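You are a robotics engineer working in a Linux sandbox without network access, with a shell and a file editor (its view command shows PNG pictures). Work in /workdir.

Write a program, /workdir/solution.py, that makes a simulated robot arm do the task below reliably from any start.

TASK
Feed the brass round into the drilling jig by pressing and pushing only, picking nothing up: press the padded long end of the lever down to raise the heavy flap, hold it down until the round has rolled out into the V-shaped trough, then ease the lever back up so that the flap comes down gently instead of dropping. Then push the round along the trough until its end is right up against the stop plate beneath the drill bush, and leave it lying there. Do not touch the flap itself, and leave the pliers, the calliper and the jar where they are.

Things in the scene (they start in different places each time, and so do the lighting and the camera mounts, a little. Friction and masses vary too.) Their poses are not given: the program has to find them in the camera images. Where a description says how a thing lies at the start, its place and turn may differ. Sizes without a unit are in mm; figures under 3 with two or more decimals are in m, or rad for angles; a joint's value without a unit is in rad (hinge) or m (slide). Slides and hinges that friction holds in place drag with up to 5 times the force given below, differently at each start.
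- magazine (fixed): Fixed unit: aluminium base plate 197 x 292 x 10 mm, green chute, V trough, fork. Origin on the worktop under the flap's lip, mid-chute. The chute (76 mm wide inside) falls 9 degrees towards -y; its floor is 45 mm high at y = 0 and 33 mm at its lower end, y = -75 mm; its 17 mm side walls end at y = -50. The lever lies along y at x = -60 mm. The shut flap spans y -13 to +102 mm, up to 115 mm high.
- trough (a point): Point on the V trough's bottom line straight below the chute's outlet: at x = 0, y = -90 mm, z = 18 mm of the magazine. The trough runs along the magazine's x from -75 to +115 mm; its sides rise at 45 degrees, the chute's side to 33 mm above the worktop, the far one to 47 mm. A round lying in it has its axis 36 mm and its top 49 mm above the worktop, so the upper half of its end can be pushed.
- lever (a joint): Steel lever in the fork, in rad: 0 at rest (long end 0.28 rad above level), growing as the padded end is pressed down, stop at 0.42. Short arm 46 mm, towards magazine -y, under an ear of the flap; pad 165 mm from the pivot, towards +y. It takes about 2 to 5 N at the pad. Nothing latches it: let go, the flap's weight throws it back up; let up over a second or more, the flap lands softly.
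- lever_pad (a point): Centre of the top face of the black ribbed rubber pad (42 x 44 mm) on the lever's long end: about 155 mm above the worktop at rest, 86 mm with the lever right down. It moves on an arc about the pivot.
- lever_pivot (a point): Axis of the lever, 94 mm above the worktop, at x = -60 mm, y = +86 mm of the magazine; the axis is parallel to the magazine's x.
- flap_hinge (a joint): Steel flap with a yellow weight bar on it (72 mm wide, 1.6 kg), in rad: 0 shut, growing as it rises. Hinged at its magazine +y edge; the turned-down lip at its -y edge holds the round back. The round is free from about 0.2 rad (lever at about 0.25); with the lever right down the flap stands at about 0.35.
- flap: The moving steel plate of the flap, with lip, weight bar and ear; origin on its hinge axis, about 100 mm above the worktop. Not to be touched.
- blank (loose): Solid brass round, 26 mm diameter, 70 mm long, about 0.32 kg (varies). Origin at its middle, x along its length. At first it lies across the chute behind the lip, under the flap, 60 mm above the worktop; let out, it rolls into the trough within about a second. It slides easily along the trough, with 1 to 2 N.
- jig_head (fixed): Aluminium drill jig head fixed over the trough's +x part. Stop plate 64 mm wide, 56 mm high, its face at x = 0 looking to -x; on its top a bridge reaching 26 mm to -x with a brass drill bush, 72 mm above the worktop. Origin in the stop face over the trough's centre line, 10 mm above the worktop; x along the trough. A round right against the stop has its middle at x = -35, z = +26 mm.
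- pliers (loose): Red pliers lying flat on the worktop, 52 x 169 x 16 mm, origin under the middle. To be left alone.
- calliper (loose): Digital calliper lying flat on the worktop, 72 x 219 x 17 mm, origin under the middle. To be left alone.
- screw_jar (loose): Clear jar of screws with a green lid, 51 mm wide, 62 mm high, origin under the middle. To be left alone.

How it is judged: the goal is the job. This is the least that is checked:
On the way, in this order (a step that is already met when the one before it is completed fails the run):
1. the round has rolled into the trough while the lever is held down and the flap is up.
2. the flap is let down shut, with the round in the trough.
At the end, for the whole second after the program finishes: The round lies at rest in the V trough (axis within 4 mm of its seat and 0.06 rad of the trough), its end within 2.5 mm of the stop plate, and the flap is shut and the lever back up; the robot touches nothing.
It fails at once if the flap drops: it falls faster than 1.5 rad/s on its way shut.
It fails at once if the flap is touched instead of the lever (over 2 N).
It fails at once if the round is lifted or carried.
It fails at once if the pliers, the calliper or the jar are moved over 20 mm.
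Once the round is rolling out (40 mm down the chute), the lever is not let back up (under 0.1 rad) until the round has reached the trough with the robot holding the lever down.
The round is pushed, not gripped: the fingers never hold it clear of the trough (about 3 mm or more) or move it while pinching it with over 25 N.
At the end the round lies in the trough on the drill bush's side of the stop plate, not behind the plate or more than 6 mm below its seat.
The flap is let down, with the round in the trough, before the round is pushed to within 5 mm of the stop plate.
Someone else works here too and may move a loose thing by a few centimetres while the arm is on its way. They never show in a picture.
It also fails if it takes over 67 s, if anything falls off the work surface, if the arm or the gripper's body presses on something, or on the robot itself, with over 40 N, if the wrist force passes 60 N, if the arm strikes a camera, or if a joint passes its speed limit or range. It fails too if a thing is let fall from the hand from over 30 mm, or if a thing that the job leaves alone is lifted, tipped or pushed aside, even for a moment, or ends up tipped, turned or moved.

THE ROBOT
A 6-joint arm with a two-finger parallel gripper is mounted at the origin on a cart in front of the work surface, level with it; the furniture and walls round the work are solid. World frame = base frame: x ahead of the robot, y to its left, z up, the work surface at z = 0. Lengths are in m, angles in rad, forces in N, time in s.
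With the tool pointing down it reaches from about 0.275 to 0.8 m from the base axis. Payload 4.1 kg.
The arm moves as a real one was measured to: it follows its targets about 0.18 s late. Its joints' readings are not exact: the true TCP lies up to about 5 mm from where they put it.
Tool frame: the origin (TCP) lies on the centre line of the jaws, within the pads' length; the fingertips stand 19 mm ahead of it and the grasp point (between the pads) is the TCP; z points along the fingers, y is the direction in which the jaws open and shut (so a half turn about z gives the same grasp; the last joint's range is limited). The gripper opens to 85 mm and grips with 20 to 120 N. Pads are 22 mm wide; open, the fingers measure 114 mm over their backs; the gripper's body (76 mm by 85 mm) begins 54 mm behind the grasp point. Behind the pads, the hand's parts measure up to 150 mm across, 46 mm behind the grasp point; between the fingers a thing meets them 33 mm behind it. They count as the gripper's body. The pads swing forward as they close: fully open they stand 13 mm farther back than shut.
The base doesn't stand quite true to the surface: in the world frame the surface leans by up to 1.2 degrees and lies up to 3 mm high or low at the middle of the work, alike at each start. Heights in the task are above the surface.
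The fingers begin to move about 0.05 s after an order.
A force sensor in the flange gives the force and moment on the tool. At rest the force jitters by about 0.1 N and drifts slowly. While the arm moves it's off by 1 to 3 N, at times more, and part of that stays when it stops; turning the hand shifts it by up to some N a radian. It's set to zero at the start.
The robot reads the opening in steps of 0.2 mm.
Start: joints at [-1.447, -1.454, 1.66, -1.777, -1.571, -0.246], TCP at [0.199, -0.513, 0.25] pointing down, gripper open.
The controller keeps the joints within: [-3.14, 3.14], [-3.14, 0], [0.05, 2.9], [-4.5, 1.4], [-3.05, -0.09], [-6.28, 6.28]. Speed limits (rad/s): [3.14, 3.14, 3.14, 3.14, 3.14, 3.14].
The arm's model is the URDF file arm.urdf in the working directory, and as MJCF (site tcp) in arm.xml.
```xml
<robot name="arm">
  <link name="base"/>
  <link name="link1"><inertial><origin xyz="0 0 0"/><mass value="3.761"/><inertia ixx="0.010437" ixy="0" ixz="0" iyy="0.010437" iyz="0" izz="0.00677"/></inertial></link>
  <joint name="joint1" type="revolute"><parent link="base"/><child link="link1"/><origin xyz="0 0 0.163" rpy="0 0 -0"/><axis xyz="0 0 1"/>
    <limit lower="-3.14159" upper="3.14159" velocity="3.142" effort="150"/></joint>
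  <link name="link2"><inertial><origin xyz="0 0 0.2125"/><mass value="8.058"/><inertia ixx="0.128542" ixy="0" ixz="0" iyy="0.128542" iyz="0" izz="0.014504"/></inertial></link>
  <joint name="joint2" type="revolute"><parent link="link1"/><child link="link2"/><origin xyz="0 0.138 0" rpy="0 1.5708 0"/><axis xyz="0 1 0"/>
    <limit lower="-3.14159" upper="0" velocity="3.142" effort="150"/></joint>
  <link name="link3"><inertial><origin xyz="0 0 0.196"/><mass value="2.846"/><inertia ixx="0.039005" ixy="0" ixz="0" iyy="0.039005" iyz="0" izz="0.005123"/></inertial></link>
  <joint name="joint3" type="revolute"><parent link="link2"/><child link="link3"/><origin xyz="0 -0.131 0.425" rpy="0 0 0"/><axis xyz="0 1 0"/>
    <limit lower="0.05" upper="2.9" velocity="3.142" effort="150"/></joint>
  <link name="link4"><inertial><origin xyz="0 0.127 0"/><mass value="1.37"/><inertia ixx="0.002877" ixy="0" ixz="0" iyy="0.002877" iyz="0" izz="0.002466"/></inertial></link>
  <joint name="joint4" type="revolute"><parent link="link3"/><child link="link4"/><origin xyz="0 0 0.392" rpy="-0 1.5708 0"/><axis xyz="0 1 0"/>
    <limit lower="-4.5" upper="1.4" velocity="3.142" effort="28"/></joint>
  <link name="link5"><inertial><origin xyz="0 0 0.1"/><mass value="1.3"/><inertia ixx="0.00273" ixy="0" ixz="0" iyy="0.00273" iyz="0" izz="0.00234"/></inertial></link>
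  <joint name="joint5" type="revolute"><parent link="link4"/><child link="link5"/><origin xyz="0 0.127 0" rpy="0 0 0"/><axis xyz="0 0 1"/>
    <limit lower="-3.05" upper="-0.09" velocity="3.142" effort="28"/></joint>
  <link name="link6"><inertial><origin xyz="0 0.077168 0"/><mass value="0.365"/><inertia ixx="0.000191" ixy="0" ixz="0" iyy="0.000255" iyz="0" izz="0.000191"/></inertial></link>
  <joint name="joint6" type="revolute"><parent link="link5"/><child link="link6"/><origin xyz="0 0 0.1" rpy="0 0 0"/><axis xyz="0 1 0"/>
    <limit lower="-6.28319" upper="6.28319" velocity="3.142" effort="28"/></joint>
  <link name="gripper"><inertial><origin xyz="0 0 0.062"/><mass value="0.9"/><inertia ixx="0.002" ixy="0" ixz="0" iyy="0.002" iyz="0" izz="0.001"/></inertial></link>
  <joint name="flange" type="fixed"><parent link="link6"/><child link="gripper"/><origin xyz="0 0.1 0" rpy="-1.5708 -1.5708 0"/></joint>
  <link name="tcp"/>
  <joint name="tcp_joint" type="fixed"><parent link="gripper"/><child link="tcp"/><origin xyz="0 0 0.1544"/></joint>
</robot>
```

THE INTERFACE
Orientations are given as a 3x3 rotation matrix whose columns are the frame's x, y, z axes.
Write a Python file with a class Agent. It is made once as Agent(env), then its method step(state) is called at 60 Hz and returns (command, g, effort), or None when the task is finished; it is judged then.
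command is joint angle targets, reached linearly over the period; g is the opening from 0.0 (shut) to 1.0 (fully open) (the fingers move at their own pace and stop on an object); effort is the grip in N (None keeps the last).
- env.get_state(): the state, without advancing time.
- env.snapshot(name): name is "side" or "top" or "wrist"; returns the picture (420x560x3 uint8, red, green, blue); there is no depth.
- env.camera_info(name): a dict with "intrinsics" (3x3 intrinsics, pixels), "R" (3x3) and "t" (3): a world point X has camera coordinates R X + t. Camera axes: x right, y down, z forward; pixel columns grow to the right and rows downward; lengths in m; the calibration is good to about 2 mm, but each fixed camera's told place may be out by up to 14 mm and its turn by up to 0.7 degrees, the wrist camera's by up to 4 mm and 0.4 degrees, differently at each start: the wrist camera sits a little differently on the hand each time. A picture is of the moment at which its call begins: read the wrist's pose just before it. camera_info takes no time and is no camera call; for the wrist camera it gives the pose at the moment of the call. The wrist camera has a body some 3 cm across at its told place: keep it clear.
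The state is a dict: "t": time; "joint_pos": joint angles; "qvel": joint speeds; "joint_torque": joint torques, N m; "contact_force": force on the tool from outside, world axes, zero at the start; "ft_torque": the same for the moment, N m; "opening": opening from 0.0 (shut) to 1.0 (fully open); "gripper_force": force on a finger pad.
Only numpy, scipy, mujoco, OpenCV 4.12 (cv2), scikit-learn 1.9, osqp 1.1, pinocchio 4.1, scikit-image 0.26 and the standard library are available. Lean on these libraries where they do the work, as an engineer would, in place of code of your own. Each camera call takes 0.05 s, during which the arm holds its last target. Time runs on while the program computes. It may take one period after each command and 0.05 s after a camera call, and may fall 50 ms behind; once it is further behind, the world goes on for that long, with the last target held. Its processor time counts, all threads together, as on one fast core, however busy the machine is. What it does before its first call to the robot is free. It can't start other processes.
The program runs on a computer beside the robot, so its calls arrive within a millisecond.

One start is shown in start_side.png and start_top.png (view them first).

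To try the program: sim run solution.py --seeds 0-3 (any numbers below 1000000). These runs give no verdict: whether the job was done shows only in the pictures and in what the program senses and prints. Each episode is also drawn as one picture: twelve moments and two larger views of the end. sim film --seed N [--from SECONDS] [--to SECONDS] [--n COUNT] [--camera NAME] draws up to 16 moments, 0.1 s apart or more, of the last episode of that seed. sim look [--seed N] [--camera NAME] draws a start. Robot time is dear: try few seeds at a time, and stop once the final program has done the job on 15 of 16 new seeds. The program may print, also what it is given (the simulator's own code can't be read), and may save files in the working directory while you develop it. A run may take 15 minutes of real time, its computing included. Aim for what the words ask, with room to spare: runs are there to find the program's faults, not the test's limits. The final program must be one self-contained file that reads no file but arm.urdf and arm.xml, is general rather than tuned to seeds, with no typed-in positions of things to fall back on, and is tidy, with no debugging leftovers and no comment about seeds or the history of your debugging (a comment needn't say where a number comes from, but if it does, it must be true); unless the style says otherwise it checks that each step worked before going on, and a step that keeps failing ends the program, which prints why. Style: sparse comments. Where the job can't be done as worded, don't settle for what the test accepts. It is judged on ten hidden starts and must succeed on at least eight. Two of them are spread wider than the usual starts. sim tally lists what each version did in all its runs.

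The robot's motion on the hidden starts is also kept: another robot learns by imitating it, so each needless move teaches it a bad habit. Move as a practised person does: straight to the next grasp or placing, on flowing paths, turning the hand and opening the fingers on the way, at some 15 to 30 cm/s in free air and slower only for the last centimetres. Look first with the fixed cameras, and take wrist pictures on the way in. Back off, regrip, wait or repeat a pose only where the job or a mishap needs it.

View /workdir/start_side.png

View /workdir/start_top.png

```bash
cd /workdir; ls -la; cat arm.xml; sim --help; nproc
```

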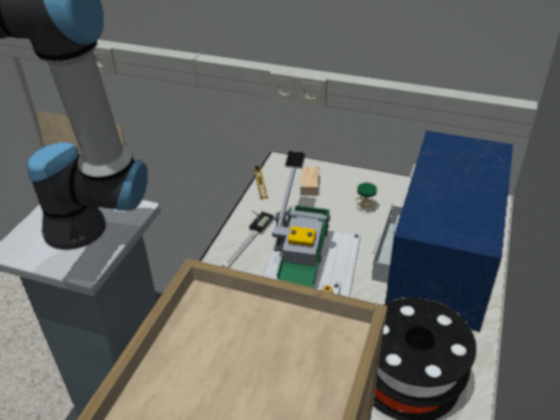

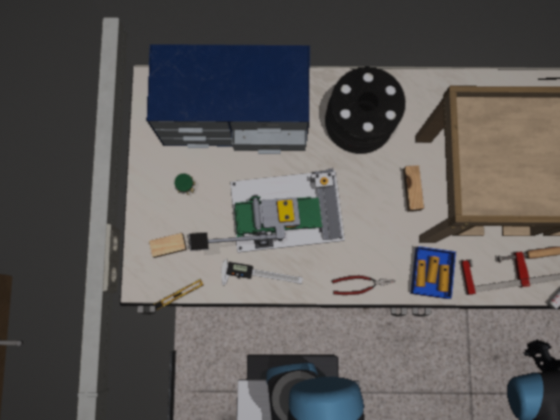

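```text
total 544
drwxr-xr-x  3 agent agent   4096 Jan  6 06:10 .
drwxr-xr-x 23 root  root    4096 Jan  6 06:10 ..
-rw-r--r--  1 agent agent   2853 Jan  1  1970 arm.urdf
-rw-r--r--  1 agent agent   1908 Jan  1  1970 arm.xml
drwxr-xr-x  2 agent agent   4096 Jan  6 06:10 pics
-rw-r--r--  1 agent agent 303214 Jan  1  1970 start_side.png
-rw-r--r--  1 agent agent 225864 Jan  1  1970 start_top.png
<mujoco model="arm">
  <compiler angle="radian" eulerseq="XYZ"/>
  <worldbody>
    <body name="link1" pos="0 0 0.163" euler="0 0 -0">
      <joint name="joint1" axis="0 0 1" range="-3.14159 3.14159" armature="2.92"/>
      <inertial pos="0 0 0" mass="3.761" fullinertia="0.010437 0.010437 0.00677 0 0 0"/>
      <body name="link2" pos="0 0.138 0" euler="0 1.5708 0">
        <joint name="joint2" axis="0 1 0" range="-3.14159 0" armature="2.92"/>
        <inertial pos="0 0 0.2125" mass="8.058" fullinertia="0.128542 0.128542 0.014504 0 0 0"/>
        <body name="link3" pos="0 -0.131 0.425" euler="0 0 0">
          <joint name="joint3" axis="0 1 0" range="0.05 2.9" armature="2.59"/>
          <inertial pos="0 0 0.196" mass="2.846" fullinertia="0.039005 0.039005 0.005123 0 0 0"/>
          <body name="link4" pos="0 0 0.392" euler="-0 1.5708 0">
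            <joint name="joint4" axis="0 1 0" range="-4.5 1.4" armature="0.302"/>
            <inertial pos="0 0.127 0" mass="1.37" fullinertia="0.002877 0.002877 0.002466 0 0 0"/>
            <body name="link5" pos="0 0.127 0" euler="0 0 0">
              <joint name="joint5" axis="0 0 1" range="-3.05 -0.09" armature="0.297"/>
              <inertial pos="0 0 0.1" mass="1.3" fullinertia="0.00273 0.00273 0.00234 0 0 0"/>
              <body name="link6" pos="0 0 0.1" euler="0 0 0">
                <joint name="joint6" axis="0 1 0" range="-6.28319 6.28319" armature="0.292"/>
                <inertial pos="0 0.077168 0" mass="0.365" fullinertia="0.000191 0.000255 0.000191 0 0 0"/>
                <body name="gripper" pos="0 0.1 0" euler="-1.5708 -1.5708 0">
                  <inertial pos="0 0 0.062" mass="0.9" diaginertia="0.002 0.002 0.001"/>
                  <site name="tcp" pos="0 0 0.1544"/>
                </body>
              </body>
            </body>
          </body>
        </body>
      </body>
    </body>
  </worldbody>
</mujoco>usage: sim [-h] {run,look,film,tally} ...

positional arguments:
  {run,look,film,tally}

options:
  -h, --help            show this help message and exit
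4
```

```bash
cd /workdir; for c in run look film tally; do sim $c --help; done; for s in 0 1 2 3; do sim look --seed $s; done; ls pics
```

```text
usage: sim run [-h] [--seeds SEEDS] [--film] program

positional arguments:
  program

options:
  -h, --help     show this help message and exit
  --seeds SEEDS
  --film
usage: sim look [-h] [--seed SEED] [--camera CAMERA]

options:
  -h, --help       show this help message and exit
  --seed SEED
  --camera CAMERA
usage: sim film [-h] [--seed SEED] [--from START] [--to STOP] [--n N]
                [--camera CAMERA]

options:
  -h, --help       show this help message and exit
  --seed SEED
  --from START
  --to STOP
  --n N
  --camera CAMERA
usage: sim tally [-h] [program]

positional arguments:
  program

options:
  -h, --help  show this help message and exit
picture: /workdir/pics/look_1.png
picture: /workdir/pics/look_2.png
picture: /workdir/pics/look_3.png
picture: /workdir/pics/look_4.png
look_1.png
look_2.png
look_3.png
look_4.png
```

View /workdir/pics/look_1.png

View /workdir/pics/look_2.png

View /workdir/pics/look_3.png

View /workdir/pics/look_4.png

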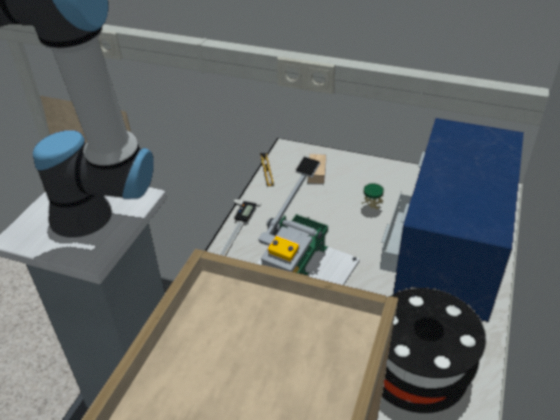

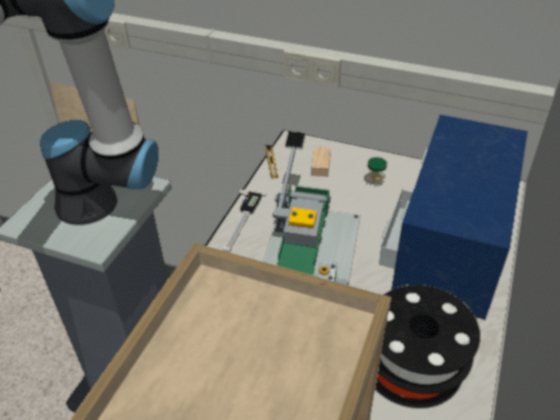

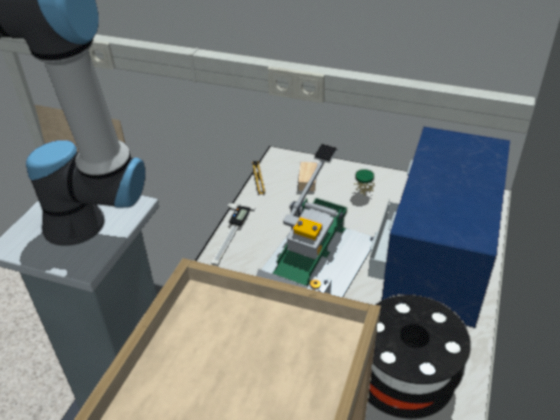

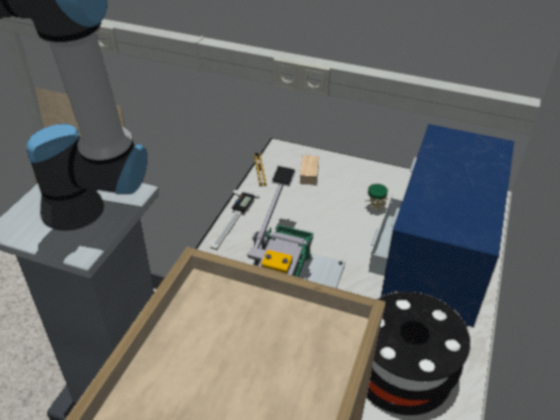

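```bash
cd /workdir; mkdir -p d; cat > cap.py <<'E'
import numpy as np, pickle, time, os
class Agent:
    def __init__(s, env):
        s.env=env
        d={}
        for n in ("top","side","wrist"):
            d[n]=(env.camera_info(n), env.snapshot(n))
        d['state']=env.get_state()
        k=len(os.listdir('/workdir/d'))
        pickle.dump(d,open(f'/workdir/d/cap_{time.time():.3f}.pkl','wb'))
        np.set_printoptions(precision=4,suppress=True)
        for n in ("top","side","wrist"):
            c=d[n][0]; print(n,c['intrinsics'],c['R'],-np.array(c['R']).T@c['t'])
        print(d['state'])
    def step(s,st): return None
E
sim run cap.py --seeds 0-7 | head -150; ls d pics
```

```text
seed 0: ran (1.45 s)
  peaks (forces smoothed over 0.04 s; joint_speed as a share of its limit): {'wrist_N': 0.02, 'joint_speed': 0.0}
  printed:
    top [[571.278    0.     279.2093]
     [  0.     571.278  219.7498]
     [  0.       0.       1.    ]] [[-0.0031 -1.     -0.0064]
     [-0.9902  0.004  -0.1394]
     [ 0.1394  0.0059 -0.9902]] [0.3523 0.068  1.5353]
    side [[600.1479   0.     288.2497]
     [  0.     600.1479 212.2371]
     [  0.       0.       1.    ]] [[ 0.9429  0.3311 -0.0352]
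     [ 0.186  -0.6114 -0.7691]
     [-0.2762  0.7187 -0.6381]] [ 0.8838 -0.8856  0.9485]
    wrist [[306.0701   0.     280.9656]
     [  0.     306.0701 205.999 ]
     [  0.       0.       1.    ]] [[-0.9327 -0.3608  0.0003]
     [-0.3435  0.8883  0.3049]
     [-0.1102  0.2843 -0.9524]] [ 0.2155 -0.591   0.3748]
    {'t': 0.15, 'joint_pos': array([-1.4471, -1.4535,  1.66  , -1.7773, -1.5708, -0.2461]), 'qvel': array([-0.0011, -0.0003, -0.0011,  0.0004, -0.0004, -0.0006]), 'joint_torque': array([  0.2991, -27.4096, -22.7818,  -2.5369,   0.0424,   0.0116]), 'contact_force': array([-0.0229,  0.0994, -0.0672]), 'ft_torque': array([ 0.0002,  0.0085, -0.0091]), 'gripper_force': 0.0, 'opening': 0.9991803278688525}
seed 1: ran (1.45 s)
  peaks (forces smoothed over 0.04 s; joint_speed as a share of its limit): {'wrist_N': 0.02, 'joint_speed': 0.0}
  printed:
    top [[571.278    0.     279.2093]
     [  0.     571.278  219.7498]
     [  0.       0.       1.    ]] [[-0.019  -0.9998 -0.0096]
     [-0.9929  0.02   -0.1176]
     [ 0.1178  0.0073 -0.993 ]] [0.342  0.0604 1.5245]
    side [[600.1479   0.     288.2497]
     [  0.     600.1479 212.2371]
     [  0.       0.       1.    ]] [[ 0.9356  0.3521 -0.026 ]
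     [ 0.2151 -0.6269 -0.7488]
     [-0.2799  0.695  -0.6623]] [ 0.902  -0.8816  0.9724]
    wrist [[306.0701   0.     280.9656]
     [  0.     306.0701 205.999 ]
     [  0.       0.       1.    ]] [[-0.9327 -0.3608  0.0003]
     [-0.3435  0.8883  0.3049]
     [-0.1102  0.2843 -0.9524]] [ 0.2155 -0.591   0.3748]
    {'t': 0.15, 'joint_pos': array([-1.4471, -1.4535,  1.66  , -1.7773, -1.5708, -0.2461]), 'qvel': array([-0.0005,  0.0003,  0.0004, -0.0016, -0.0004, -0.0005]), 'joint_torque': array([  0.3116, -27.3913, -22.7636,  -2.5321,   0.0382,  -0.0117]), 'contact_force': array([ 0.0882, -0.0061,  0.0067]), 'ft_torque': array([-0.0012, -0.0061,  0.0124]), 'gripper_force': 0.0, 'opening': 0.9991803278688525}
seed 2: ran (1.45 s)
  peaks (forces smoothed over 0.04 s; joint_speed as a share of its limit): {'wrist_N': 0.02, 'joint_speed': 0.0}
  printed:
    top [[571.278    0.     279.2093]
     [  0.     571.278  219.7498]
     [  0.       0.       1.    ]] [[-0.0306 -0.9994 -0.0168]
     [-0.9897  0.0326 -0.1393]
     [ 0.1398  0.0123 -0.9901]] [0.336  0.0487 1.5624]
    side [[600.1479   0.     288.2497]
     [  0.     600.1479 212.2371]
     [  0.       0.       1.    ]] [[ 0.9441  0.3292 -0.0196]
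     [ 0.1952 -0.6056 -0.7715]
     [-0.2658  0.7245 -0.6359]] [ 0.9092 -0.8817  0.9687]
    wrist [[306.0701   0.     280.9656]
     [  0.     306.0701 205.999 ]
     [  0.       0.       1.    ]] [[-0.9327 -0.3608  0.0003]
     [-0.3435  0.8883  0.3049]
     [-0.1102  0.2843 -0.9524]] [ 0.2155 -0.591   0.3748]
    {'t': 0.15, 'joint_pos': array([-1.4471, -1.4535,  1.66  , -1.7773, -1.5708, -0.2461]), 'qvel': array([ 0.0029,  0.0004, -0.002 ,  0.0015,  0.0009,  0.0002]), 'joint_torque': array([  0.2815, -27.3935, -22.7998,  -2.5362,   0.0393,   0.0001]), 'contact_force': array([-0.0735,  0.03  ,  0.0428]), 'ft_torque': array([-0.0034, -0.0155,  0.0079]), 'gripper_force': 0.0, 'opening': 0.9991803278688525}
seed 3: ran (1.45 s)
  peaks (forces smoothed over 0.04 s; joint_speed as a share of its limit): {'wrist_N': 0.02, 'joint_speed': 0.0}
  printed:
    top [[571.278    0.     279.2093]
     [  0.     571.278  219.7498]
     [  0.       0.       1.    ]] [[-0.0121 -0.9999 -0.0071]
     [-0.9922  0.0129 -0.1241]
     [ 0.1241  0.0056 -0.9923]] [0.3502 0.0488 1.5553]
    side [[600.1479   0.     288.2497]
     [  0.     600.1479 212.2371]
     [  0.       0.       1.    ]] [[ 0.9425  0.3342  0.0056]
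     [ 0.2231 -0.6165 -0.7551]
     [-0.2489  0.7129 -0.6556]] [ 0.8835 -0.8806  0.9673]
    wrist [[306.0701   0.     280.9656]
     [  0.     306.0701 205.999 ]
     [  0.       0.       1.    ]] [[-0.9327 -0.3608  0.0003]
     [-0.3435  0.8883  0.3049]
     [-0.1102  0.2843 -0.9524]] [ 0.2155 -0.591   0.3748]
    {'t': 0.15, 'joint_pos': array([-1.4471, -1.4535,  1.66  , -1.7773, -1.5708, -0.2461]), 'qvel': array([-0.0006, -0.0006, -0.0009, -0.0001,  0.0008,  0.0003]), 'joint_torque': array([  0.3158, -27.3859, -22.7614,  -2.5357,   0.0291,   0.0015]), 'contact_force': array([ 0.0406, -0.0459, -0.1134]), 'ft_torque': array([-0.0006, -0.0003, -0.0127]), 'gripper_force': 0.0, 'opening': 0.9991803278688525}
seed 4: ran (1.45 s)
  peaks (forces smoothed over 0.04 s; joint_speed as a share of its limit): {'wrist_N': 0.02, 'joint_speed': 0.0}
  printed:
    top [[571.278    0.     279.2093]
     [  0.     571.278  219.7498]
     [  0.       0.       1.    ]] [[-0.0379 -0.9993 -0.0052]
     [-0.9893  0.0383 -0.141 ]
     [ 0.1411 -0.0002 -0.99  ]] [0.3457 0.0575 1.5176]
    side [[600.1479   0.     288.2497]
     [  0.     600.1479 212.2371]
     [  0.       0.       1.    ]] [[ 0.9348  0.3552  0.0012]
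     [ 0.2319 -0.6078 -0.7595]
     [-0.269   0.7103 -0.6505]] [ 0.8907 -0.8831  0.9734]
    wrist [[306.0701   0.     280.9656]
     [  0.     306.0701 205.999 ]
     [  0.       0.       1.    ]] [[-0.9327 -0.3608  0.0003]
     [-0.3435  0.8883  0.3049]
     [-0.1102  0.2843 -0.9524]] [ 0.2155 -0.591   0.3748]
    {'t': 0.15, 'joint_pos': array([-1.4471, -1.4535,  1.66  , -1.7773, -1.5708, -0.2461]), 'qvel': array([-0.0004, -0.0004,  0.0006,  0.0001,  0.0014, -0.0009]), 'joint_torque': array([  0.2941, -27.369 , -22.7768,  -2.5351,   0.0152,  -0.015 ]), 'contact_force': array([ 0.0939, -0.0298,  0.1385]), 'ft_torque': array([-0.0032, -0.0016,  0.0062]), 'gripper_force': 0.0, 'opening': 0.9991803278688525}
seed 5: ran (1.45 s)
  peaks (forces smoothed over 0.04 s; joint_speed as a share of its limit): {'wrist_N': 0.02, 'joint_speed': 0.0}
  printed:
    top [[571.278    0.     279.2093]
     [  0.     571.278  219.7498]
     [  0.       0.       1.    ]] [[-0.0251 -0.9997 -0.0068]
     [-0.9887  0.0258 -0.1479]
     [ 0.148   0.003  -0.989 ]] [0.3232 0.0559 1.5503]
    side [[600.1479   0.     288.2497]
     [  0.     600.1479 212.2371]
     [  0.       0.       1.    ]] [[ 0.9371  0.3481 -0.0258]
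     [ 0.201  -0.5985 -0.7755]
     [-0.2854  0.7216 -0.6308]] [ 0.9084 -0.8925  0.9625]
    wrist [[306.0701   0.     280.9656]
     [  0.     306.0701 205.999 ]
     [  0.       0.       1.    ]] [[-0.9327 -0.3608  0.0003]
     [-0.3435  0.8883  0.3049]
     [-0.1102  0.2843 -0.9524]] [ 0.2155 -0.591   0.3748]
    {'t': 0.15, 'joint_pos': array([-1.4471, -1.4535,  1.66  , -1.7773, -1.5708, -0.2461]), 'qvel': array([ 0.0004, -0.0005,  0.0007, -0.0014,  0.0005,  0.0006]), 'joint_torque': array([  0.2834, -27.4045, -22.7714,  -2.5283,   0.0549,  -0.0099]), 'contact_force': array([-0.1558, -0.1579,  0.095 ]), 'ft_torque': array([-0.0043, -0.008 , -0.0024]), 'gripper_force': 0.0, 'opening': 0.9991803278688525}
seed 6: ran (1.45 s)
  peaks (forces smoothed over 0.04 s; joint_speed as a share of its limit): {'wrist_N': 0.02, 'joint_speed': 0.0}
  printed:
    top [[571.278    0.     279.2093]
     [  0.     571.278  219.7498]
     [  0.       0.       1.    ]] [[ 0.0268 -0.9996 -0.0048]
     [-0.9904 -0.0259 -0.1361]
     [ 0.1359  0.0084 -0.9907]] [0.3276 0.0392 1.5567]
    side [[600.1479   0.     288.2497]
     [  0.     600.1479 212.2371]
     [  0.       0.       1.    ]] [[ 0.945   0.3271 -0.004 ]
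     [ 0.209  -0.613  -0.7619]
     [-0.2517  0.7191 -0.6477]] [ 0.8839 -0.8834  0.979 ]
    wrist [[306.0701   0.     280.9656]
     [  0.     306.0701 205.999 ]
     [  0.       0.       1.    ]] [[-0.9327 -0.3608  0.0003]
     [-0.3435  0.8883  0.3049]
     [-0.1102  0.2843 -0.9524]] [ 0.2155 -0.591   0.3748]
    {'t': 0.15, 'joint_pos': array([-1.4471, -1.4535,  1.66  , -1.7773, -1.5708, -0.2461]), 'qvel': array([ 0.0008, -0.0009,  0.0004, -0.0004,  0.0004,  0.0017]), 'joint_torque': array([  0.2963, -27.4082, -22.7643,  -2.548 ,   0.0159,  -0.0252]), 'contact_force': array([ 0.1024,  0.0377, -0.1428]), 'ft_torque': array([-0.0007, -0.0037,  0.0023]), 'gripper_force': 0.0, 'opening': 0.9991803278688525}
seed 7: ran (1.45 s)
  peaks (forces smoothed over 0.04 s; joint_speed as a share of its limit): {'wrist_N': 0.02, 'joint_speed': 0.0}
  printed:
    top [[571.278    0.     279.2093]
     [  0.     571.278  219.7498]
     [  0.       0.       1.    ]] [[-0.0118 -0.9998  0.0151]
     [-0.9912  0.0097 -0.1322]
     [ 0.132  -0.0165 -0.9911]] [0.3413 0.0651 1.5234]
    side [[600.1479   0.     288.2497]
     [  0.     600.1479 212.2371]
     [  0.       0.       1.    ]] [[ 0.936   0.3519  0.0025]
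     [ 0.2233 -0.5885 -0.7771]
     [-0.272   0.7279 -0.6294]] [ 0.8836 -0.9001  0.9475]
    wrist [[306.0701   0.     280.9656]
     [  0.     306.0701 205.999 ]
     [  0.       0.       1.    ]] [[-0.9327 -0.3608  0.0003]
     [-0.3435  0.8883  0.3049]
d:
cap_1799215933.580.pkl
cap_1799215934.040.pkl
cap_1799215934.253.pkl
cap_1799215934.804.pkl
cap_1799215944.760.pkl
cap_1799215945.283.pkl
cap_1799215945.531.pkl
cap_1799215946.238.pkl

pics:
look_1.png
look_2.png
look_3.png
look_4.png
```

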